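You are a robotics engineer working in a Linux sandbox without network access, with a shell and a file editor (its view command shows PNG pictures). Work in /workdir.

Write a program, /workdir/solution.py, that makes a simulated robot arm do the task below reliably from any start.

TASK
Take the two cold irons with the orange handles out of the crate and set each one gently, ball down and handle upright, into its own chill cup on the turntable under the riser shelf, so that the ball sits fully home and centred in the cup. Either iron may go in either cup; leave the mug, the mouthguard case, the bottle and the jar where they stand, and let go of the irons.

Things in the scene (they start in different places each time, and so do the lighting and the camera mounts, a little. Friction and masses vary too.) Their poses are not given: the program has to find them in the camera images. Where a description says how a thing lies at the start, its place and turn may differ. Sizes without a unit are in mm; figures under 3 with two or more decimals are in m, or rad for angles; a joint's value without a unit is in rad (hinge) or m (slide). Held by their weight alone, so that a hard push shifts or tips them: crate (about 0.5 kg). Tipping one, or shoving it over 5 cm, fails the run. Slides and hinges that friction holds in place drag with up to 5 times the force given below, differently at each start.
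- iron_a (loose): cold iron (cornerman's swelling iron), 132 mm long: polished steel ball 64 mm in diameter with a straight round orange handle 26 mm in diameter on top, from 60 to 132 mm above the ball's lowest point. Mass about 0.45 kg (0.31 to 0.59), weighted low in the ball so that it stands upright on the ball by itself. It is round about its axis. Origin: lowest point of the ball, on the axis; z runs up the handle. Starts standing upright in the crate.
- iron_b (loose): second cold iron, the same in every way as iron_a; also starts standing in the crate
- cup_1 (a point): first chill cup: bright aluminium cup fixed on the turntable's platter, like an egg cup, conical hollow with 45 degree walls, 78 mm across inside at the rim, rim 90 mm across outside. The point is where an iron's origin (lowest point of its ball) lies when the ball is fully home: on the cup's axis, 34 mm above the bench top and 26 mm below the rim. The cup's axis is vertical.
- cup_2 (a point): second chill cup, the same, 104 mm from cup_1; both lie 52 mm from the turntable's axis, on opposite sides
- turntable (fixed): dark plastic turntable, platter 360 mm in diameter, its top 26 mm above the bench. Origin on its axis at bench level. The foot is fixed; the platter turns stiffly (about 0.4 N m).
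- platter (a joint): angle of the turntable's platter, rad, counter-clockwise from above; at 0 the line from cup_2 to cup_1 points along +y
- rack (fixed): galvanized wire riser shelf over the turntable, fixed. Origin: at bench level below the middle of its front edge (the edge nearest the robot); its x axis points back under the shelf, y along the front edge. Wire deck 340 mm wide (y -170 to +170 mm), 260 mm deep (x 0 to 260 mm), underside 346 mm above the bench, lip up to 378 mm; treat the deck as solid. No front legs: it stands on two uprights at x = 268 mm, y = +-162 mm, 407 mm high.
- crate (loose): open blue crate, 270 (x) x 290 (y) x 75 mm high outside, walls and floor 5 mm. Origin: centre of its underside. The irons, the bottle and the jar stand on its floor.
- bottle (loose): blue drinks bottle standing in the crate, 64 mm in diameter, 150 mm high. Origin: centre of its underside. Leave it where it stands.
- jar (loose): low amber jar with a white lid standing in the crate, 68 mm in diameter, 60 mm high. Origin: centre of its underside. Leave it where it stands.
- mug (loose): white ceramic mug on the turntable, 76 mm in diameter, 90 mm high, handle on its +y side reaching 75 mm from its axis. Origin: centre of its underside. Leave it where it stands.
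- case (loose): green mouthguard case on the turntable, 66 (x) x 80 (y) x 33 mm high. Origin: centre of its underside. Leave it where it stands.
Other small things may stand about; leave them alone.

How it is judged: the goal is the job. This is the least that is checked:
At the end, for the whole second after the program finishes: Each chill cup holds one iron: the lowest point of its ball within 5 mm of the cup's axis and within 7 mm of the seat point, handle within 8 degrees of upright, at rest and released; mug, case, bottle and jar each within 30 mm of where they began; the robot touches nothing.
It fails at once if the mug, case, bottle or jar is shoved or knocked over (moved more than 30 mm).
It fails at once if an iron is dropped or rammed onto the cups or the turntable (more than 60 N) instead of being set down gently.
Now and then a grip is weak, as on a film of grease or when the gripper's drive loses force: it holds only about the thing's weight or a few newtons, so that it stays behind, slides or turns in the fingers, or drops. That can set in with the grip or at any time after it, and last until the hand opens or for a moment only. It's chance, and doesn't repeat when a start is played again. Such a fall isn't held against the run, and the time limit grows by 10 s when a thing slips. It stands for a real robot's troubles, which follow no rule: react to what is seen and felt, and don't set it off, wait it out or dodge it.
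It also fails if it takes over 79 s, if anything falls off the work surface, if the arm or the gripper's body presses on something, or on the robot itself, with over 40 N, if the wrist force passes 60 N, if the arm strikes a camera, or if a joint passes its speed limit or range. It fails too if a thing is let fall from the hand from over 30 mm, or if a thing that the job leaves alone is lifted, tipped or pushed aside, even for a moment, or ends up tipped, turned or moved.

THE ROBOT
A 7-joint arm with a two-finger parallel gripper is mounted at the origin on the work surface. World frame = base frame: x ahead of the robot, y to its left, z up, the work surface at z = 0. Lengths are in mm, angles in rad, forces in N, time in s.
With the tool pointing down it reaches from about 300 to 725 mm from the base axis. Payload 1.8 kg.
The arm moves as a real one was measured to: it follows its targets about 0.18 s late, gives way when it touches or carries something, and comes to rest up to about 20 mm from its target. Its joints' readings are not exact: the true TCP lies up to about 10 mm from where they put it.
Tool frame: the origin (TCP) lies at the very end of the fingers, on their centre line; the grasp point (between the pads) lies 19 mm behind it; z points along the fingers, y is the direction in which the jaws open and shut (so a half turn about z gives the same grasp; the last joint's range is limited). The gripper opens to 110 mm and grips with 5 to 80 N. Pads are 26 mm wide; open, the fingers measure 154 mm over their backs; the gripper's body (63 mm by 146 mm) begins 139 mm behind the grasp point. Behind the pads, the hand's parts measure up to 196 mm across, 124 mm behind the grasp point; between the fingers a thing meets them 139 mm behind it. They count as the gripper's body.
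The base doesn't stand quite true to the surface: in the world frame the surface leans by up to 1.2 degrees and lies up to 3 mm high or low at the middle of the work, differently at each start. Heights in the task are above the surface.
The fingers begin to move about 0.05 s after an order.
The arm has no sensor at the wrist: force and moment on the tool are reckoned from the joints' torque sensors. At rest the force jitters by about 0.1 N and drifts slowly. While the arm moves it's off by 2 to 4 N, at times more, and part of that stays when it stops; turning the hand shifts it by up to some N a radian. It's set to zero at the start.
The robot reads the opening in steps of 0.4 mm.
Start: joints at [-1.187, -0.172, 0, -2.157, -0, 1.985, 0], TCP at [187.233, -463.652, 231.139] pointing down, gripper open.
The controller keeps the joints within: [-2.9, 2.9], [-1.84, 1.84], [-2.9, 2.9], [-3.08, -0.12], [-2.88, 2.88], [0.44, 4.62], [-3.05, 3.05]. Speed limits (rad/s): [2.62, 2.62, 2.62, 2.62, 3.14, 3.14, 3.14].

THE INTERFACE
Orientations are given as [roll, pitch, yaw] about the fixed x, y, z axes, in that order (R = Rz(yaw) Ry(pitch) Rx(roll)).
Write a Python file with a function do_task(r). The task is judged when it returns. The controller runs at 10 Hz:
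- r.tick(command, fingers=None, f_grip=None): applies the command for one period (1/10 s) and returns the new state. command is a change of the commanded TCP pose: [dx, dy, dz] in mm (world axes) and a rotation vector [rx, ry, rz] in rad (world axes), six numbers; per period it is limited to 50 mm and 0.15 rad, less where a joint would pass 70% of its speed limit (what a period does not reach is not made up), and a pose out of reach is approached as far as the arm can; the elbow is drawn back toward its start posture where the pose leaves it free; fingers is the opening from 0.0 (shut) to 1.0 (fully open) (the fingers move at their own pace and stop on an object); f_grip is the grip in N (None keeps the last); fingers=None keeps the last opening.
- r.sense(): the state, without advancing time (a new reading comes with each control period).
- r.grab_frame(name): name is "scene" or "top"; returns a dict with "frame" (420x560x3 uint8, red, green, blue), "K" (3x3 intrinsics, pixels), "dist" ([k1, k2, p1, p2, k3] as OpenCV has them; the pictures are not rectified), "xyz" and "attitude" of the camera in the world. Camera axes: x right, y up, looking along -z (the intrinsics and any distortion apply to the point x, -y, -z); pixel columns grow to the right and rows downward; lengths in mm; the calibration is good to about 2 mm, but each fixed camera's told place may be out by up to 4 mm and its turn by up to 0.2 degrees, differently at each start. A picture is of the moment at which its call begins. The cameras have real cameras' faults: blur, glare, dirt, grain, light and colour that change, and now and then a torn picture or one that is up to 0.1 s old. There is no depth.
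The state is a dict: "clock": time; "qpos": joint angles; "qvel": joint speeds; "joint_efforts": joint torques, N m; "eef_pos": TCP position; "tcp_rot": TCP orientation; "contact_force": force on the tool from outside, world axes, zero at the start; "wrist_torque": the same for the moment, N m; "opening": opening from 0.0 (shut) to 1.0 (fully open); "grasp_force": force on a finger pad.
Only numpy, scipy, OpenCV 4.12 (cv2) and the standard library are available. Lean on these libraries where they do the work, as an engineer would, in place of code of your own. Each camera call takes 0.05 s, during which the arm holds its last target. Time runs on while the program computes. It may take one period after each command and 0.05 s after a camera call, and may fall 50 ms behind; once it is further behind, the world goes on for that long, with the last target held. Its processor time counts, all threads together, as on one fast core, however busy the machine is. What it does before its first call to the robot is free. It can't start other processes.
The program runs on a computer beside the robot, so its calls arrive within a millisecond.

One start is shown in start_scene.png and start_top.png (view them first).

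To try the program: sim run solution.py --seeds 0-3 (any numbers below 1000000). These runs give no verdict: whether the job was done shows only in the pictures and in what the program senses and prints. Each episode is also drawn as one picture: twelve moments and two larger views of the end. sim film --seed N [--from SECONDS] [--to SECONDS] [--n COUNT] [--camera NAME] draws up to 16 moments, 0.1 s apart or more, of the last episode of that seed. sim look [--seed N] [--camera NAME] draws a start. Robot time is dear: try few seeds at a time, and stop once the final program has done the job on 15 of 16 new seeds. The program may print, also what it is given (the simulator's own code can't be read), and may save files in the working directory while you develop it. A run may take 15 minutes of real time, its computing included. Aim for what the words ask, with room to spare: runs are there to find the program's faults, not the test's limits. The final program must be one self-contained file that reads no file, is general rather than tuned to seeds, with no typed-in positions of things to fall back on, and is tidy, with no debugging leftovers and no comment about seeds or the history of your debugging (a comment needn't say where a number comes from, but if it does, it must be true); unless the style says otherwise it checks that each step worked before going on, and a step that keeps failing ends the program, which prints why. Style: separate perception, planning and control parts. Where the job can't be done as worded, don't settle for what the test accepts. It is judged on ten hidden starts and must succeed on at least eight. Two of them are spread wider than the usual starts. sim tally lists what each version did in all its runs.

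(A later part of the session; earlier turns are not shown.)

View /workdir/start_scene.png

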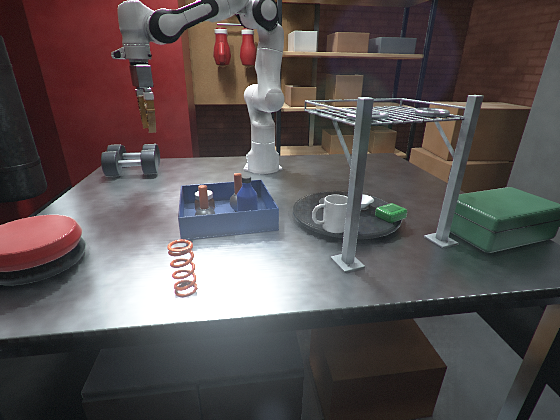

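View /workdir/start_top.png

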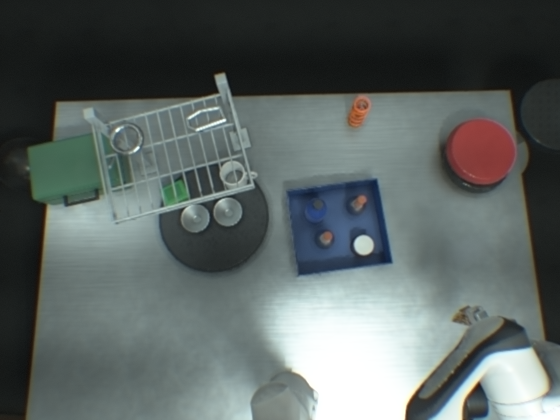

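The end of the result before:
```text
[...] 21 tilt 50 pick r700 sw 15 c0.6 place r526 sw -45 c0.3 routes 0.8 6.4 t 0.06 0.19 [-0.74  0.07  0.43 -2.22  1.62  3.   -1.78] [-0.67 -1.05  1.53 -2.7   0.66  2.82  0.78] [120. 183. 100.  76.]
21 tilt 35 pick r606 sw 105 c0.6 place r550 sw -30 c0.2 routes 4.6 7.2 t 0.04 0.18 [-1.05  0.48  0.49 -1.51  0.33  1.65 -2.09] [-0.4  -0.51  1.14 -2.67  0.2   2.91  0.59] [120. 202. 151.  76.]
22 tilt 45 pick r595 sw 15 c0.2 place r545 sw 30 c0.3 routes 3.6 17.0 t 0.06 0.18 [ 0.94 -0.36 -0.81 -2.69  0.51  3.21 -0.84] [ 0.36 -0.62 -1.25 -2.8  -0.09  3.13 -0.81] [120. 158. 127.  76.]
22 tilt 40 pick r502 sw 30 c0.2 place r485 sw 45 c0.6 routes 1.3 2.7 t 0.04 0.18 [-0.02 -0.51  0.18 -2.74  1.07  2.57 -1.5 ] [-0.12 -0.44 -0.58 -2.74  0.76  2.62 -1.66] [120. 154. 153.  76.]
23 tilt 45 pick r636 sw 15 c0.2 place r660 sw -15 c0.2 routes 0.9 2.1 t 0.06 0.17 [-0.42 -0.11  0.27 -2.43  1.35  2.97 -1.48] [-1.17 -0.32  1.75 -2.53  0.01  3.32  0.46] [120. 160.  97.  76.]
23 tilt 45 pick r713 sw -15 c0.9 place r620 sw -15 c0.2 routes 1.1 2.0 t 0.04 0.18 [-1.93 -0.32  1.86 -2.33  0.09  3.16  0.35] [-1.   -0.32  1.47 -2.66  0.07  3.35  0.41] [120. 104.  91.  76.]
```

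```bash
cd /workdir/dev; cat p_head.py p_perc.py p_plan.py > exp.py; cat >> exp.py <<'E'
import pickle
def do_task(r):
    s=r.sense();log=[]
    at=np.append(s['eef_pos']+[0,0,19],[-1.187,0.])
    def P(rad,b,z,sw,t): return np.array([*(rad*heading(b)),z,b+np.radians(sw),np.radians(t)])
    def tcp(p):
        R=tool_axes(p);return p[:3]+19*R[:,2],R
    for g in [P(600,-1.0,200,0,45),P(600,-1.0,200,40,45),P(600,-1.0,200,-40,45),P(520,-1.0,200,-45,50),P(620,-.3,280,-30,50),P(650,-1.0,200,30,50),P(500,-1.0,200,50,45),P(660,-.9,170,0,55),P(660,-.9,170,-30,55),P(600,-1,200,20,35)]:
        n=int(max(10,leg_lengths(np.array([at,g]))[0]/20));p0=at;prev=at
        for k in range(1,n+13):
            u=min(k/n,1);u=u*u*(3-2*u);p=between(p0,g,u)
            (a,Ra),(b,Rb)=tcp(prev),tcp(p)
            s=r.tick(np.append(b-a,Rotation.from_matrix(Rb@Ra.T).as_rotvec()),fingers=.6);prev=p
            log.append((p,s,k==n+12))
        at=g
    pickle.dump(log,open('/workdir/dev/exp.pkl','wb'))
E
sim run exp.py --seeds 15; cat > an.py <<'E'
import pickle
exec(open('p_head.py').read()+open('p_plan.py').read())
np.set_printoptions(precision=2,suppress=True,linewidth=200)
log=pickle.load(open('exp.pkl','rb'))
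P=np.array([l[0] for l in log]);Q=np.array([l[1]['qpos'] for l in log])
q,m=follow(REST_POSTURE,P[None])
for i,(p,s,e) in enumerate(log):
    if e or i%6==0:
        R=Rotation.from_euler('xyz',s['tcp_rot']).as_matrix();g=s['eef_pos']-19*R[:,2]
        print(i,'*' if e else ' ',Q[i],q[0,i],np.round(g-p[:3],1),np.degrees(Rotation.from_matrix(R@tool_axes(p).T).as_rotvec()),s['contact_force'])
E
python3 an.py
```

```text
seed 15: ran (28.1 s)
  peaks (forces smoothed over 0.04 s; joint_speed as a share of its limit): {'wrist_N': 3.02, 'joint_speed': 0.73}
seed 15 drawn, picture: /workdir/dev/pics/film_27_15.png
1 run
0   [-1.19 -0.17 -0.   -2.16 -0.    1.99  0.  ] [-1.19 -0.18  0.   -2.17  0.    2.01 -0.  ] [-1.8  0.8  0.7] [ 0.74  0.3  -0.16] [ 0.07  0.09 -0.12]
6   [-1.16 -0.21  0.02 -2.33  0.    2.34  0.  ] [-1.13 -0.3   0.04 -2.51  0.02  2.61 -0.02] [-23.5  -6.3   5.7] [ 8.43  4.46 -2.46] [-0.93 -0.7   1.82]
12   [-1.05 -0.22  0.04 -2.7   0.05  3.18 -0.02] [-1.01 -0.15  0.   -2.74 -0.01  3.36  0.01] [-12.9   2.9   5.4] [ 4.36  2.33 -1.47] [-1.1   1.43  0.17]
18   [-0.97 -0.14 -0.02 -2.74  0.05  3.36 -0.03] [-1.05 -0.14  0.04 -2.74 -0.06  3.39  0.05] [-1.5  2.3 -5.8] [ 1.46  0.25 -0.61] [-0.66  0.14  0.98]
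24   [-0.97 -0.14 -0.02 -2.74  0.05  3.36 -0.03] [-1.05 -0.14  0.04 -2.74 -0.06  3.39  0.05] [-1.5  2.3 -5.8] [ 1.45  0.25 -0.61] [-0.76  0.07  1.25]
25 * [-0.97 -0.14 -0.02 -2.74  0.05  3.36 -0.03] [-1.05 -0.14  0.04 -2.74 -0.06  3.39  0.05] [-1.5  2.3 -5.8] [ 1.45  0.25 -0.61] [-0.77  0.01  1.27]
30   [-0.6  -0.15 -0.52 -2.72 -0.34  3.37  0.12] [ 0.13 -0.43 -1.31 -2.69 -0.24  3.24 -0.4 ] [-6.8 -4.  -3. ] [ -0.31   1.35 -15.11] [-0.37  0.57 -1.28]
36   [ 0.11 -0.48 -1.36 -2.62 -0.62  3.18 -0.15] [ 0.25 -0.72 -1.47 -2.53 -0.2   2.9  -0.88] [ -8.1 -16.9  21.8] [ -2.43   0.03 -19.15] [-3.4  -1.    0.01]
42   [ 0.14 -0.57 -1.37 -2.63 -0.5   3.14 -0.32] [ 0.25 -0.72 -1.47 -2.53 -0.2   2.9  -0.88] [ 0.  -9.1 25.6] [ -1.09  -1.93 -15.84] [-2.86 -0.33 -0.23]
47 * [ 0.14 -0.57 -1.35 -2.63 -0.38  3.14 -0.41] [ 0.25 -0.72 -1.47 -2.53 -0.2   2.9  -0.88] [ 3.4 -7.4 26.4] [ -0.67  -2.24 -15.45] [-2.15  0.07 -0.77]
48   [ 0.14 -0.57 -1.35 -2.63 -0.36  3.14 -0.43] [ 0.24 -0.71 -1.47 -2.54 -0.2   2.91 -0.87] [ 4.  -7.2 26.3] [ -0.62  -2.24 -14.83] [-1.9   0.17 -0.69]
54   [-0.13 -0.39 -0.97 -2.7  -0.12  3.27 -0.31] [ 0.09 -0.39 -1.22 -2.7  -0.06  3.27 -0.48] [10.  -2.3 48.3] [-1.64 -3.11 -3.25] [-1.48  0.36  0.71]
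60   [-1.04 -0.22  0.13 -2.71  0.33  3.33 -0.24] [-2.1  -0.39  1.28 -2.69  0.34  3.27  0.25] [ 8.9 -4.3 44.7] [-2.5  -0.73 16.81] [-1.09  0.29  0.28]
66   [-1.92 -0.41  1.12 -2.63  0.55  3.24  0.02] [-2.24 -0.72  1.47 -2.54  0.21  2.91  0.87] [ 21.1 -12.7  67. ] [-4.94 -1.43 24.78] [-0.33 -0.44  0.75]
72   [-2.03 -0.56  1.23 -2.63  0.45  3.16  0.25] [-2.25 -0.73  1.48 -2.53  0.22  2.9   0.87] [ 13.  -11.9  68. ] [-5.25  0.22 19.5 ] [ 0.2  -1.13  0.16]
78   [-2.03 -0.56  1.2  -2.63  0.32  3.16  0.35] [-2.25 -0.73  1.48 -2.53  0.22  2.9   0.87] [ 10.5 -15.   70.5] [-5.55  0.75 19.08] [-0.14  0.12  0.45]
79 * [-2.03 -0.56  1.2  -2.63  0.3   3.16  0.37] [-2.25 -0.73  1.48 -2.53  0.22  2.9   0.87] [ 10.  -15.4  70.6] [-5.57  0.82 19.02] [-0.49  0.34  0.04]
84   [-1.97 -0.57  1.14 -2.67  0.24  3.16  0.45] [-2.09 -0.81  1.41 -2.64  0.22  2.88  0.96] [ 26.2 -35.5  63.2] [-2.46  0.36 20.81] [ 0.05 -1.23  0.87]
90   [-1.78 -0.78  1.09 -2.85  0.23  3.14  0.61] [-1.93 -0.9   1.36 -2.75  0.19  2.84  1.09] [ 20.4 -16.9  61.2] [-3.51  1.85 20.1 ] [-0.04 -0.15 -0.02]
96   [-1.76 -0.81  1.08 -2.87  0.2   3.13  0.65] [-1.93 -0.9   1.35 -2.75  0.18  2.84  1.09] [ 13.3 -15.8  66.9] [-4.59  2.42 19.39] [-0.27 -0.18 -0.79]
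101 * [-1.76 -0.81  1.07 -2.87  0.17  3.13  0.67] [-1.93 -0.9   1.35 -2.75  0.18  2.84  1.09] [ 12.8 -16.2  67.3] [-4.65  2.51 19.32] [-0.26  0.78  0.1 ]
102   [-1.76 -0.81  1.07 -2.87  0.17  3.13  0.67] [-1.93 -0.9   1.35 -2.74  0.18  2.84  1.09] [ 11.  -16.8  67. ] [-4.67  2.51 19.05] [-0.51  0.49  0.13]
108   [-1.69 -0.8   1.03 -2.86  0.11  3.13  0.68] [-1.83 -0.86  1.32 -2.72  0.17  2.88  1.02] [-26.9 -26.3  60.1] [-5.33  2.54 13.36] [-2.16 -0.74  0.11]
114   [-1.48 -0.7   0.92 -2.79  0.01  3.16  0.62] [-1.64 -0.79  1.28 -2.66  0.15  2.94  0.88] [-36.3 -41.   58.2] [-5.55  0.53 10.55] [-0.79 -0.31 -0.21]
120   [-1.2  -0.56  0.78 -2.7  -0.08  3.17  0.51] [-1.46 -0.7   1.24 -2.59  0.13  2.98  0.76] [-24.6 -45.5  58.8] [-4.94 -1.12 11.72] [-1.95 -0.93  1.26]
126   [-0.98 -0.47  0.67 -2.63 -0.13  3.17  0.44] [-1.38 -0.65  1.23 -2.56  0.11  2.99  0.71] [ -3.  -23.1  62.8] [-4.14 -2.04 15.98] [-1.29 -1.09  0.  ]
132   [-0.96 -0.45  0.65 -2.63 -0.15  3.17  0.43] [-1.38 -0.65  1.23 -2.56  0.11  2.99  0.71] [  1.5 -18.1  62.4] [-4.12 -1.8  17.22] [-0.72 -0.39  0.22]
138 * [-0.96 -0.45  0.65 -2.62 -0.16  3.17  0.43] [-1.38 -0.65  1.23 -2.56  0.11  2.99  0.71] [  1.5 -18.4  62.6] [-4.45 -1.54 17.55] [-1.53 -0.33 -0.49]
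144   [-0.81 -0.39  0.41 -2.62 -0.2   3.21  0.33] [-1.45 -0.47  1.13 -2.63  0.06  3.2   0.51] [14.7 17.4 82.9] [-4.28 -2.4  15.2 ] [-0.03  1.27  0.55]
150   [ 0.   -0.32 -0.66 -2.61 -0.32  3.29  0.  ] [-0.69 -0.08 -0.18 -2.63 -0.59  3.45  0.41] [55.  64.5 89.2] [-3.87 -2.74 12.41] [-0.28  1.4  -0.28]
156   [ 0.36 -0.69 -1.35 -2.51 -0.39  3.08 -0.53] [-1.33  0.22 -0.02 -2.22 -1.61  3.76  0.99] [54.5 46.  90.3] [-4.59 -2.18 11.23] [-1.33 -0.66 -0.44]
162   [ 0.35 -0.91 -1.44 -2.42 -0.34  2.88 -0.82] [-1.33  0.3  -0.12 -2.12 -1.69  3.86  1.01] [33.6 29.8 88.2] [-3.84 -4.64 14.56] [-1.   -0.2  -0.42]
168   [ 0.35 -0.91 -1.44 -2.42 -0.23  2.88 -0.92] [-1.33  0.3  -0.12 -2.12 -1.69  3.86  1.01] [35.1 30.8 89.7] [-3.47 -5.91 15.22] [-0.93 -1.21  0.01]
172 * [ 0.35 -0.88 -1.43 -2.42 -0.16  2.88 -0.97] [-1.33  0.3  -0.12 -2.12 -1.69  3.86  1.01] [37.  32.2 89.3] [-3.27 -5.88 15.49] [-1.31 -0.76 -0.72]
174   [ 0.34 -0.87 -1.42 -2.42 -0.13  2.88 -0.99] [-1.33  0.29 -0.14 -2.13 -1.74  3.89  1.01] [45.9 19.5 89.6] [-3.4  -6.38 13.59] [-1.37 -1.59 -0.56]
180   [ 0.09 -0.91 -1.26 -2.48 -0.08  2.53 -1.16] [-1.33  0.21 -0.26 -2.22 -2.02  4.11  0.93] [52.9 -7.8 83. ] [-1.07 -5.04 10.15] [-1.67 -1.18  1.47]
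186   [-0.04 -0.94 -1.18 -2.52  0.01  2.38 -1.3 ] [-1.33  0.19 -0.27 -2.23 -2.06  4.13  0.92] [38.2 26.  92.5] [-0.43 -6.58 15.01] [-2.36 -1.01 -0.58]
192   [-0.08 -0.88 -1.14 -2.52  0.12  2.37 -1.38] [-1.33  0.19 -0.27 -2.23 -2.06  4.13  0.92] [38.9 27.1 94.1] [-0.53 -6.85 15.1 ] [-2.77 -0.28 -0.05]
194 * [-0.1  -0.86 -1.13 -2.52  0.15  2.37 -1.41] [-1.33  0.19 -0.27 -2.23 -2.06  4.13  0.92] [38.8 27.3 93.7] [-0.54 -6.74 15.09] [-2.7   0.27  0.32]
198   [-0.12 -0.81 -1.1  -2.54  0.24  2.4  -1.44] [-1.34  0.16 -0.22 -2.33 -1.88  4.    0.9 ] [ 19.3  45.2 101. ] [-0.39 -5.53 21.66] [-2.84  0.2  -0.76]
204   [ 0.14 -0.72 -1.08 -2.68  0.61  3.16 -1.43] [-1.25  0.12  0.11 -2.67 -0.56  3.75  0.22] [  7.3  48.  101.9] [-4.94 -2.25 24.32] [-1.77 -0.46  0.52]
210   [ 0.71 -0.67 -1.4  -2.64  0.58  3.71 -1.15] [-1.01  0.2   0.12 -2.63  0.03  3.79 -0.04] [37.2 45.9 83.4] [-4.83 -2.05 17.66] [-0.26  0.62 -1.01]
216   [ 0.7  -0.58 -1.42 -2.64  0.45  3.71 -0.98] [-1.01  0.2   0.12 -2.63  0.03  3.79 -0.04] [37.2 33.1 95.5] [-6.41 -2.4  15.85] [-1.07  0.02 -0.23]
220 * [ 0.68 -0.54 -1.43 -2.65  0.38  3.7  -0.89] [-1.01  0.2   0.12 -2.63  0.03  3.79 -0.04] [37.1 32.5 96.7] [-6.65 -2.44 15.73] [-1.34  0.41 -0.34]
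222   [ 0.68 -0.52 -1.43 -2.65  0.36  3.7  -0.86] [-0.94  0.2   0.11 -2.62  0.2   3.79 -0.1 ] [36.6 32.5 96.2] [-6.55 -2.32 18.54] [-0.57  0.12 -0.4 ]
228   [ 0.85 -0.14 -1.46 -2.64  0.57  3.73 -0.37] [-0.49  0.37  0.02 -2.28  1.3   3.88 -0.59] [42.5 49.4 81. ] [-1.29 -5.01 25.53] [-0.23  0.53  1.16]
234   [ 0.87  0.39 -1.39 -2.55  0.85  3.57 -0.19] [-0.54  0.4   0.09 -2.21  1.4   3.93 -0.66] [35.  39.8 90. ] [-6.28  2.26 17.17] [-0.25 -0.2  -0.82]
240   [ 0.87  0.4  -1.39 -2.55  0.85  3.56 -0.18] [-0.54  0.4   0.09 -2.21  1.4   3.93 -0.66] [32.7 37.9 90.4] [-6.27  2.04 16.6 ] [ 0.18  0.   -0.96]
242 * [ 0.87  0.4  -1.39 -2.55  0.85  3.56 -0.17] [-0.54  0.4   0.09 -2.21  1.4   3.93 -0.66] [32.7 37.5 90.4] [-6.17  1.89 16.53] [-0.43  0.51 -0.69]
246   [ 0.97  0.37 -1.54 -2.58  0.76  3.56 -0.17] [-0.62  0.21  0.06 -2.42  1.18  3.71 -0.64] [ 48.   29.2 104.1] [-11.62   0.01   8.56] [-0.25  1.41 -0.75]
252   [ 1.73  0.19 -2.57 -2.65  0.01  3.49  0.06] [-0.08 -0.23 -0.95 -2.6   0.13  3.1  -0.44] [ 95.5  14.  104.7] [-16.31 -11.71  -6.89] [-2.37 -0.43  0.31]
258   [ 1.77  0.19 -2.83 -2.52 -1.01  3.47  0.85] [-0.85 -0.16 -0.16 -2.51  0.74  2.87 -1.03] [120.3  27.5 118.9] [-14.71 -16.21  -6.47] [-1.74 -0.05  0.2 ]
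264   [ 1.47  0.19 -2.56 -2.46 -1.16  3.48  1.03] [-0.91 -0.16 -0.11 -2.51  0.75  2.86 -1.04] [121.1  23.4 111.2] [-14.4  -14.88  -7.04] [-0.94  0.01  0.35]
267 * [ 1.32  0.19 -2.42 -2.44 -1.21  3.51  1.09] [-0.91 -0.16 -0.11 -2.51  0.75  2.86 -1.04] [123.   22.2 110.3] [-14.02 -15.25  -6.85] [-0.24  0.08  0.85]
```

```bash
cd /workdir/dev; cat > an.py <<'E'
import pickle
exec(open('p_head.py').read()+open('p_plan.py').read())
np.set_printoptions(precision=2,suppress=True,linewidth=200)
log=pickle.load(open('exp.pkl','rb'))
P=np.array([l[0] for l in log]);Q=np.array([l[1]['qpos'] for l in log])
def jac(q):
    o,a=link_frames(q[None]);o,a=o[0],a[0];p=o[6]+348.3*a[6][:,2]
    return np.hstack([np.cross(a[...,2],p-o)/1000,a[...,2]]).T,p,a[6]
for i in range(1,len(Q)-1,3):
    J,_,_=jac(Q[i]);u,sv,vt=np.linalg.svd(J);n=vt[-1];n=n*np.sign(n[2])
    print(i,Q[i],'n',n,'smin %.3f'%sv[-1],'v %.3f pull %.3f'%(n@(Q[i+1]-Q[i-1])/.2,n@(REST_POSTURE-Q[i])),'vmax %.2f'%np.abs((Q[i+1]-Q[i-1])/.2).max())
E
python3 an.py
```

```text
1 [-1.19 -0.17 -0.   -2.16 -0.    1.99 -0.  ] n [-0.72  0.    0.68 -0.    0.12  0.   -0.1 ] smin 0.198 v 0.001 pull -0.000 vmax 0.07
4 [-1.18 -0.18  0.01 -2.21  0.    2.12  0.  ] n [-0.71 -0.    0.68  0.    0.14 -0.   -0.11] smin 0.201 v -0.006 pull -0.001 vmax 0.88
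7 [-1.15 -0.23  0.03 -2.4   0.    2.47 -0.  ] n [-0.68 -0.01  0.67  0.    0.25 -0.   -0.18] smin 0.214 v -0.035 pull 0.005 vmax 1.39
10 [-1.1  -0.25  0.05 -2.61  0.02  2.92 -0.  ] n [-0.55 -0.01  0.61  0.    0.47 -0.   -0.34] smin 0.143 v -0.035 pull 0.012 vmax 1.43
13 [-1.01 -0.19  0.02 -2.73  0.05  3.27 -0.03] n [ 0.05  0.    0.12  0.01  0.77 -0.   -0.62] smin 0.055 v 0.008 pull -0.058 vmax 0.76
16 [-0.97 -0.14 -0.02 -2.74  0.05  3.36 -0.03] n [-0.43 -0.    0.27 -0.01 -0.66 -0.    0.55] smin 0.046 v -0.009 pull 0.143 vmax 0.04
19 [-0.97 -0.14 -0.02 -2.74  0.05  3.36 -0.03] n [-0.44 -0.    0.28 -0.01 -0.65 -0.    0.55] smin 0.046 v -0.000 pull 0.144 vmax 0.00
22 [-0.97 -0.14 -0.02 -2.74  0.05  3.36 -0.03] n [-0.44 -0.    0.28 -0.01 -0.65 -0.    0.55] smin 0.046 v 0.000 pull 0.144 vmax 0.00
25 [-0.97 -0.14 -0.02 -2.74  0.05  3.36 -0.03] n [-0.44 -0.    0.28 -0.01 -0.65 -0.    0.55] smin 0.046 v 0.002 pull 0.144 vmax 0.00
28 [-0.86 -0.14 -0.17 -2.74 -0.09  3.36  0.02] n [-0.44  0.01  0.28  0.01 -0.65  0.    0.55] smin 0.046 v 0.171 pull 0.127 vmax 1.43
31 [-0.45 -0.16 -0.71 -2.71 -0.44  3.37  0.14] n [-0.26  0.06  0.1   0.07 -0.72  0.01  0.63] smin 0.041 v 0.169 pull -0.129 vmax 1.82
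34 [-0.01 -0.32 -1.21 -2.65 -0.61  3.3   0.04] n [-0.07 -0.02  0.2  -0.09  0.74  0.01 -0.63] smin 0.067 v 0.129 pull 0.730 vmax 1.23
37 [ 0.12 -0.54 -1.38 -2.62 -0.62  3.15 -0.2 ] n [-0.09  0.1   0.19 -0.09  0.76  0.07 -0.6 ] smin 0.105 v 0.220 pull 0.632 vmax 0.41
40 [ 0.14 -0.57 -1.38 -2.62 -0.55  3.14 -0.27] n [-0.08  0.11  0.19 -0.08  0.76  0.07 -0.6 ] smin 0.110 v 0.329 pull 0.540 vmax 0.26
43 [ 0.14 -0.57 -1.37 -2.63 -0.47  3.14 -0.34] n [-0.07  0.1   0.19 -0.07  0.76  0.06 -0.6 ] smin 0.110 v 0.319 pull 0.455 vmax 0.25
46 [ 0.14 -0.57 -1.36 -2.63 -0.4   3.14 -0.39] n [-0.07  0.09  0.19 -0.06  0.77  0.05 -0.6 ] smin 0.110 v 0.297 pull 0.374 vmax 0.23
49 [ 0.14 -0.56 -1.34 -2.64 -0.33  3.14 -0.44] n [-0.06  0.09  0.19 -0.05  0.77  0.04 -0.6 ] smin 0.108 v 0.275 pull 0.302 vmax 0.26
52 [ 0.06 -0.5  -1.23 -2.67 -0.22  3.19 -0.43] n [-0.05  0.05  0.2  -0.03  0.77  0.02 -0.61] smin 0.097 v 0.400 pull 0.201 vmax 0.80
55 [-0.27 -0.33 -0.79 -2.71 -0.06  3.29 -0.26] n [ 0.04 -0.02  0.14 -0.01  0.77  0.   -0.62] smin 0.070 v 0.440 pull -0.054 vmax 1.86
58 [-0.73 -0.23 -0.23 -2.72  0.18  3.32 -0.23] n [-0.19  0.    0.02 -0.03 -0.75  0.    0.63] smin 0.056 v -0.278 pull 0.356 vmax 1.83
61 [-1.2  -0.22  0.32 -2.7   0.39  3.33 -0.24] n [ 0.16  0.03  0.    0.06  0.75  0.   -0.64] smin 0.056 v 0.224 pull -0.410 vmax 1.83
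64 [-1.68 -0.29  0.86 -2.66  0.54  3.32 -0.16] n [ 0.01  0.04  0.14  0.08  0.75 -0.   -0.64] smin 0.066 v -0.087 pull -0.563 vmax 1.68
67 [-1.98 -0.47  1.19 -2.63  0.55  3.2   0.09] n [-0.1  -0.05  0.22  0.08  0.75 -0.05 -0.61] smin 0.098 v -0.214 pull -0.608 vmax 0.63
70 [-2.02 -0.56  1.23 -2.63  0.5   3.16  0.21] n [-0.1  -0.08  0.21  0.07  0.76 -0.06 -0.6 ] smin 0.112 v -0.297 pull -0.523 vmax 0.23
73 [-2.03 -0.56  1.22 -2.63  0.43  3.16  0.27] n [-0.09 -0.08  0.21  0.06  0.76 -0.05 -0.6 ] smin 0.111 v -0.296 pull -0.441 vmax 0.23
76 [-2.03 -0.56  1.21 -2.63  0.36  3.16  0.32] n [-0.08 -0.07  0.21  0.05  0.76 -0.04 -0.6 ] smin 0.111 v -0.278 pull -0.363 vmax 0.22
79 [-2.03 -0.56  1.2  -2.63  0.3   3.16  0.37] n [-0.08 -0.07  0.21  0.05  0.76 -0.03 -0.6 ] smin 0.110 v -0.256 pull -0.291 vmax 0.20
82 [-2.02 -0.55  1.18 -2.64  0.25  3.16  0.41] n [-0.07 -0.07  0.21  0.04  0.76 -0.03 -0.6 ] smin 0.109 v -0.222 pull -0.228 vmax 0.16
85 [-1.93 -0.59  1.13 -2.7   0.23  3.16  0.47] n [-0.07 -0.06  0.22  0.03  0.77 -0.02 -0.59] smin 0.112 v -0.227 pull -0.172 vmax 0.36
88 [-1.82 -0.7   1.1  -2.8   0.23  3.15  0.57] n [-0.06 -0.05  0.22  0.03  0.77 -0.02 -0.59] smin 0.121 v -0.185 pull -0.106 vmax 0.41
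91 [-1.77 -0.8   1.09 -2.86  0.23  3.13  0.63] n [-0.06 -0.05  0.23  0.03  0.78 -0.02 -0.58] smin 0.126 v -0.092 pull -0.084 vmax 0.15
94 [-1.76 -0.81  1.08 -2.87  0.21  3.13  0.64] n [-0.05 -0.05  0.23  0.03  0.78 -0.02 -0.58] smin 0.127 v -0.075 pull -0.064 vmax 0.06
97 [-1.76 -0.81  1.08 -2.87  0.19  3.13  0.65] n [-0.05 -0.05  0.23  0.03  0.78 -0.02 -0.58] smin 0.127 v -0.073 pull -0.045 vmax 0.06
100 [-1.76 -0.81  1.07 -2.87  0.18  3.13  0.67] n [-0.05 -0.05  0.23  0.03  0.78 -0.02 -0.58] smin 0.127 v -0.070 pull -0.026 vmax 0.06
103 [-1.76 -0.81  1.07 -2.87  0.16  3.13  0.68] n [-0.05 -0.05  0.23  0.02  0.78 -0.02 -0.58] smin 0.126 v -0.068 pull -0.009 vmax 0.06
106 [-1.74 -0.81  1.05 -2.87  0.14  3.13  0.68] n [-0.05 -0.05  0.23  0.02  0.78 -0.01 -0.58] smin 0.126 v -0.114 pull 0.012 vmax 0.18
109 [-1.66 -0.79  1.02 -2.86  0.09  3.13  0.68] n [-0.05 -0.05  0.23  0.01  0.78 -0.01 -0.58] smin 0.126 v -0.176 pull 0.047 vmax 0.30
112 [-1.56 -0.75  0.97 -2.82  0.04  3.15  0.65] n [-0.05 -0.05  0.22  0.01  0.78 -0.   -0.58] smin 0.124 v -0.118 pull 0.091 vmax 0.38
115 [-1.44 -0.68  0.9  -2.78 -0.01  3.16  0.6 ] n [-0.05 -0.04  0.22 -0.    0.77  0.   -0.59] smin 0.120 v -0.117 pull 0.130 vmax 0.45
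118 [-1.29 -0.61  0.83 -2.73 -0.06  3.17  0.55] n [-0.06 -0.04  0.22 -0.01  0.77  0.01 -0.59] smin 0.114 v -0.092 pull 0.155 vmax 0.48
121 [-1.15 -0.54  0.76 -2.69 -0.09  3.17  0.5 ] n [-0.08 -0.04  0.22 -0.01  0.77  0.01 -0.6 ] smin 0.108 v -0.072 pull 0.167 vmax 0.45
124 [-1.03 -0.49  0.7  -2.65 -0.12  3.17  0.45] n [-0.09 -0.04  0.23 -0.02  0.76  0.01 -0.6 ] smin 0.103 v -0.055 pull 0.175 vmax 0.33
127 [-0.97 -0.46  0.66 -2.63 -0.13  3.17  0.43] n [-0.1  -0.04  0.24 -0.02  0.76  0.01 -0.6 ] smin 0.099 v -0.045 pull 0.184 vmax 0.10
130 [-0.96 -0.45  0.66 -2.63 -0.14  3.17  0.43] n [-0.11 -0.04  0.24 -0.02  0.76  0.01 -0.6 ] smin 0.098 v -0.025 pull 0.191 vmax 0.03
133 [-0.96 -0.45  0.65 -2.63 -0.15  3.17  0.43] n [-0.11 -0.04  0.24 -0.02  0.76  0.01 -0.6 ] smin 0.097 v -0.020 pull 0.196 vmax 0.02
136 [-0.96 -0.45  0.65 -2.63 -0.15  3.17  0.43] n [-0.11 -0.04  0.24 -0.02  0.76  0.01 -0.6 ] smin 0.097 v -0.019 pull 0.201 vmax 0.02
139 [-0.96 -0.45  0.65 -2.62 -0.16  3.17  0.43] n [-0.11 -0.04  0.24 -0.02  0.76  0.02 -0.6 ] smin 0.097 v -0.028 pull 0.205 vmax 0.03
142 [-0.92 -0.43  0.59 -2.62 -0.18  3.18  0.42] n [-0.11 -0.04  0.24 -0.03  0.75  0.02 -0.6 ] smin 0.095 v -0.092 pull 0.229 vmax 0.54
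145 [-0.71 -0.35  0.25 -2.62 -0.21  3.24  0.26] n [-0.06 -0.01  0.21 -0.03  0.76  0.01 -0.61] smin 0.084 v -0.175 pull 0.268 vmax 1.69
148 [-0.28 -0.3  -0.3  -2.62 -0.28  3.28  0.1 ] n [-0.   -0.01  0.16 -0.04  0.76  0.01 -0.63] smin 0.077 v -0.154 pull 0.289 vmax 1.83
151 [ 0.13 -0.35 -0.84 -2.6  -0.35  3.29 -0.07] n [-0.02 -0.01  0.17 -0.06  0.75  0.01 -0.63] smin 0.079 v 0.011 pull 0.348 vmax 1.73
154 [ 0.35 -0.53 -1.23 -2.55 -0.38  3.2  -0.35] n [-0.07  0.06  0.19 -0.06  0.76  0.03 -0.61] smin 0.110 v 0.306 pull 0.370 vmax 0.96
157 [ 0.36 -0.76 -1.38 -2.49 -0.39  3.02 -0.61] n [-0.07  0.18  0.15 -0.06  0.77  0.07 -0.58] smin 0.149 v 0.193 pull 0.267 vmax 0.69
160 [ 0.35 -0.89 -1.44 -2.44 -0.38  2.9  -0.76] n [-0.06  0.26  0.1  -0.05  0.77  0.1  -0.56] smin 0.173 v 0.219 pull 0.183 vmax 0.38
163 [ 0.35 -0.91 -1.44 -2.42 -0.32  2.88 -0.84] n [-0.06  0.27  0.1  -0.05  0.77  0.09 -0.56] smin 0.177 v 0.234 pull 0.115 vmax 0.18
166 [ 0.35 -0.91 -1.44 -2.42 -0.27  2.88 -0.89] n [-0.05  0.26  0.1  -0.04  0.77  0.07 -0.56] smin 0.176 v 0.234 pull 0.055 vmax 0.19
169 [ 0.35 -0.9  -1.44 -2.42 -0.21  2.88 -0.93] n [-0.05  0.26  0.1  -0.03  0.77  0.06 -0.57] smin 0.175 v 0.233 pull -0.000 vmax 0.18
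172 [ 0.35 -0.88 -1.43 -2.42 -0.16  2.88 -0.97] n [-0.05  0.26  0.11 -0.02  0.77  0.04 -0.57] smin 0.172 v 0.220 pull -0.052 vmax 0.17
175 [ 0.33 -0.87 -1.41 -2.42 -0.11  2.87 -1.01] n [-0.06  0.26  0.11 -0.02  0.77  0.03 -0.56] smin 0.170 v 0.219 pull -0.086 vmax 0.31
178 [ 0.2  -0.88 -1.33 -2.45 -0.09  2.69 -1.09] n [-0.11  0.34  0.13 -0.01  0.75  0.03 -0.54] smin 0.169 v 0.286 pull 0.025 vmax 0.75
181 [ 0.04 -0.92 -1.24 -2.49 -0.07  2.47 -1.2 ] n [-0.18  0.42  0.16 -0.01  0.71  0.03 -0.51] smin 0.175 v 0.262 pull 0.154 vmax 0.58
184 [-0.04 -0.95 -1.19 -2.52 -0.03  2.38 -1.27] n [-0.22  0.44  0.18 -0.    0.69  0.01 -0.51] smin 0.177 v 0.235 pull 0.171 vmax 0.17
187 [-0.05 -0.94 -1.18 -2.52  0.02  2.38 -1.31] n [-0.22  0.43  0.19  0.    0.68 -0.01 -0.51] smin 0.175 v 0.254 pull 0.131 vmax 0.19
190 [-0.07 -0.9  -1.16 -2.52  0.08  2.38 -1.35] n [-0.24  0.43  0.2   0.01  0.68 -0.04 -0.5 ] smin 0.171 v 0.282 pull 0.093 vmax 0.19
193 [-0.09 -0.87 -1.14 -2.52  0.14  2.37 -1.39] n [-0.25  0.43  0.22  0.02  0.67 -0.06 -0.5 ] smin 0.166 v 0.264 pull 0.063 vmax 0.17
196 [-0.11 -0.83 -1.12 -2.52  0.19  2.37 -1.43] n [-0.27  0.42  0.23  0.02  0.67 -0.08 -0.49] smin 0.162 v 0.266 pull 0.041 vmax 0.21
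199 [-0.12 -0.8  -1.09 -2.56  0.29  2.48 -1.44] n [-0.27  0.39  0.25  0.04  0.68 -0.12 -0.49] smin 0.155 v 0.312 pull -0.024 vmax 0.84
202 [-0.05 -0.74 -1.05 -2.65  0.47  2.83 -1.44] n [-0.19  0.26  0.25  0.06  0.73 -0.13 -0.53] smin 0.132 v 0.235 pull -0.337 vmax 1.48
205 [ 0.28 -0.72 -1.14 -2.68  0.64  3.32 -1.4 ] n [ 0.06 -0.02  0.1   0.1   0.75 -0.   -0.65] smin 0.103 v -0.108 pull -1.308 vmax 1.57
208 [ 0.63 -0.71 -1.34 -2.66  0.63  3.66 -1.24] n [ 0.16 -0.32  0.04  0.1   0.59  0.16 -0.7 ] smin 0.107 v -0.300 pull -1.856 vmax 0.77
211 [ 0.71 -0.65 -1.4  -2.64  0.55  3.71 -1.11] n [ 0.14 -0.35  0.06  0.09  0.57  0.15 -0.7 ] smin 0.106 v -0.454 pull -1.660 vmax 0.35
214 [ 0.7  -0.6  -1.41 -2.64  0.49  3.71 -1.02] n [ 0.13 -0.34  0.07  0.08  0.58  0.13 -0.7 ] smin 0.101 v -0.351 pull -1.492 vmax 0.26
217 [ 0.7  -0.57 -1.42 -2.64  0.43  3.71 -0.95] n [ 0.13 -0.34  0.08  0.08  0.59  0.11 -0.7 ] smin 0.097 v -0.301 pull -1.354 vmax 0.21
220 [ 0.68 -0.54 -1.43 -2.65  0.38  3.7  -0.89] n [ 0.13 -0.33  0.08  0.07  0.6   0.1  -0.7 ] smin 0.093 v -0.254 pull -1.231 vmax 0.18
223 [ 0.68 -0.51 -1.43 -2.65  0.36  3.7  -0.83] n [ 0.13 -0.32  0.08  0.06  0.61  0.09 -0.7 ] smin 0.088 v -0.272 pull -1.161 vmax 0.36
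226 [ 0.81 -0.35 -1.48 -2.65  0.48  3.74 -0.65] n [ 0.16 -0.37  0.03  0.08  0.56  0.14 -0.7 ] smin 0.062 v -0.791 pull -1.280 vmax 1.16
229 [ 0.85 -0.02 -1.42 -2.61  0.67  3.69 -0.32] n [-0.71  0.05  0.69 -0.02 -0.08 -0.03  0.11] smin 0.022 v 0.232 pull 2.549 vmax 1.18
232 [ 0.87  0.31 -1.39 -2.56  0.85  3.58 -0.23] n [-0.26 -0.26  0.38  0.12  0.53  0.17 -0.63] smin 0.061 v -0.359 pull 0.390 vmax 0.75
235 [ 0.87  0.4  -1.39 -2.55  0.85  3.57 -0.18] n [-0.21 -0.26  0.33  0.13  0.56  0.17 -0.65] smin 0.074 v -0.032 pull 0.222 vmax 0.04
238 [ 0.87  0.4  -1.39 -2.55  0.85  3.57 -0.18] n [-0.2  -0.26  0.32  0.13  0.56  0.16 -0.66] smin 0.074 v -0.016 pull 0.217 vmax 0.02
241 [ 0.87  0.4  -1.39 -2.55  0.85  3.56 -0.17] n [-0.2  -0.26  0.32  0.13  0.56  0.16 -0.66] smin 0.074 v -0.038 pull 0.212 vmax 0.03
244 [ 0.88  0.4  -1.4  -2.55  0.83  3.56 -0.16] n [-0.19 -0.25  0.31  0.13  0.57  0.15 -0.66] smin 0.075 v -0.207 pull 0.202 vmax 0.20
247 [ 1.1   0.33 -1.7  -2.6   0.7   3.56 -0.19] n [ 0.01 -0.25  0.15  0.11  0.64  0.12 -0.69] smin 0.064 v -0.532 pull -0.370 vmax 1.77
250 [ 1.54  0.21 -2.26 -2.64  0.39  3.52 -0.16] n [-0.45  0.13  0.29 -0.06 -0.6  -0.04  0.58] smin 0.052 v 0.103 pull 2.184 vmax 1.80
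253 [ 1.77  0.19 -2.66 -2.64 -0.21  3.49  0.22] n [-0.57  0.05  0.43  0.03 -0.51  0.02  0.48] smin 0.054 v 1.456 pull 2.566 vmax 2.19
256 [ 1.8   0.19 -2.83 -2.56 -0.84  3.48  0.71] n [-0.61  0.02  0.52  0.08 -0.4   0.06  0.42] smin 0.040 v 1.015 pull 2.596 vmax 1.55
259 [ 1.72  0.19 -2.79 -2.51 -1.04  3.47  0.89] n [-0.64  0.02  0.57  0.08 -0.34  0.08  0.38] smin 0.034 v 0.745 pull 2.658 vmax 0.45
262 [ 1.57  0.19 -2.65 -2.48 -1.12  3.47  0.98] n [-0.65  0.04  0.58  0.08 -0.31  0.09  0.36] smin 0.032 v 0.789 pull 2.513 vmax 0.51
265 [ 1.42  0.19 -2.51 -2.46 -1.18  3.49  1.05] n [-0.67  0.07  0.6   0.08 -0.26  0.11  0.33] smin 0.034 v 0.769 pull 2.432 vmax 0.52
```

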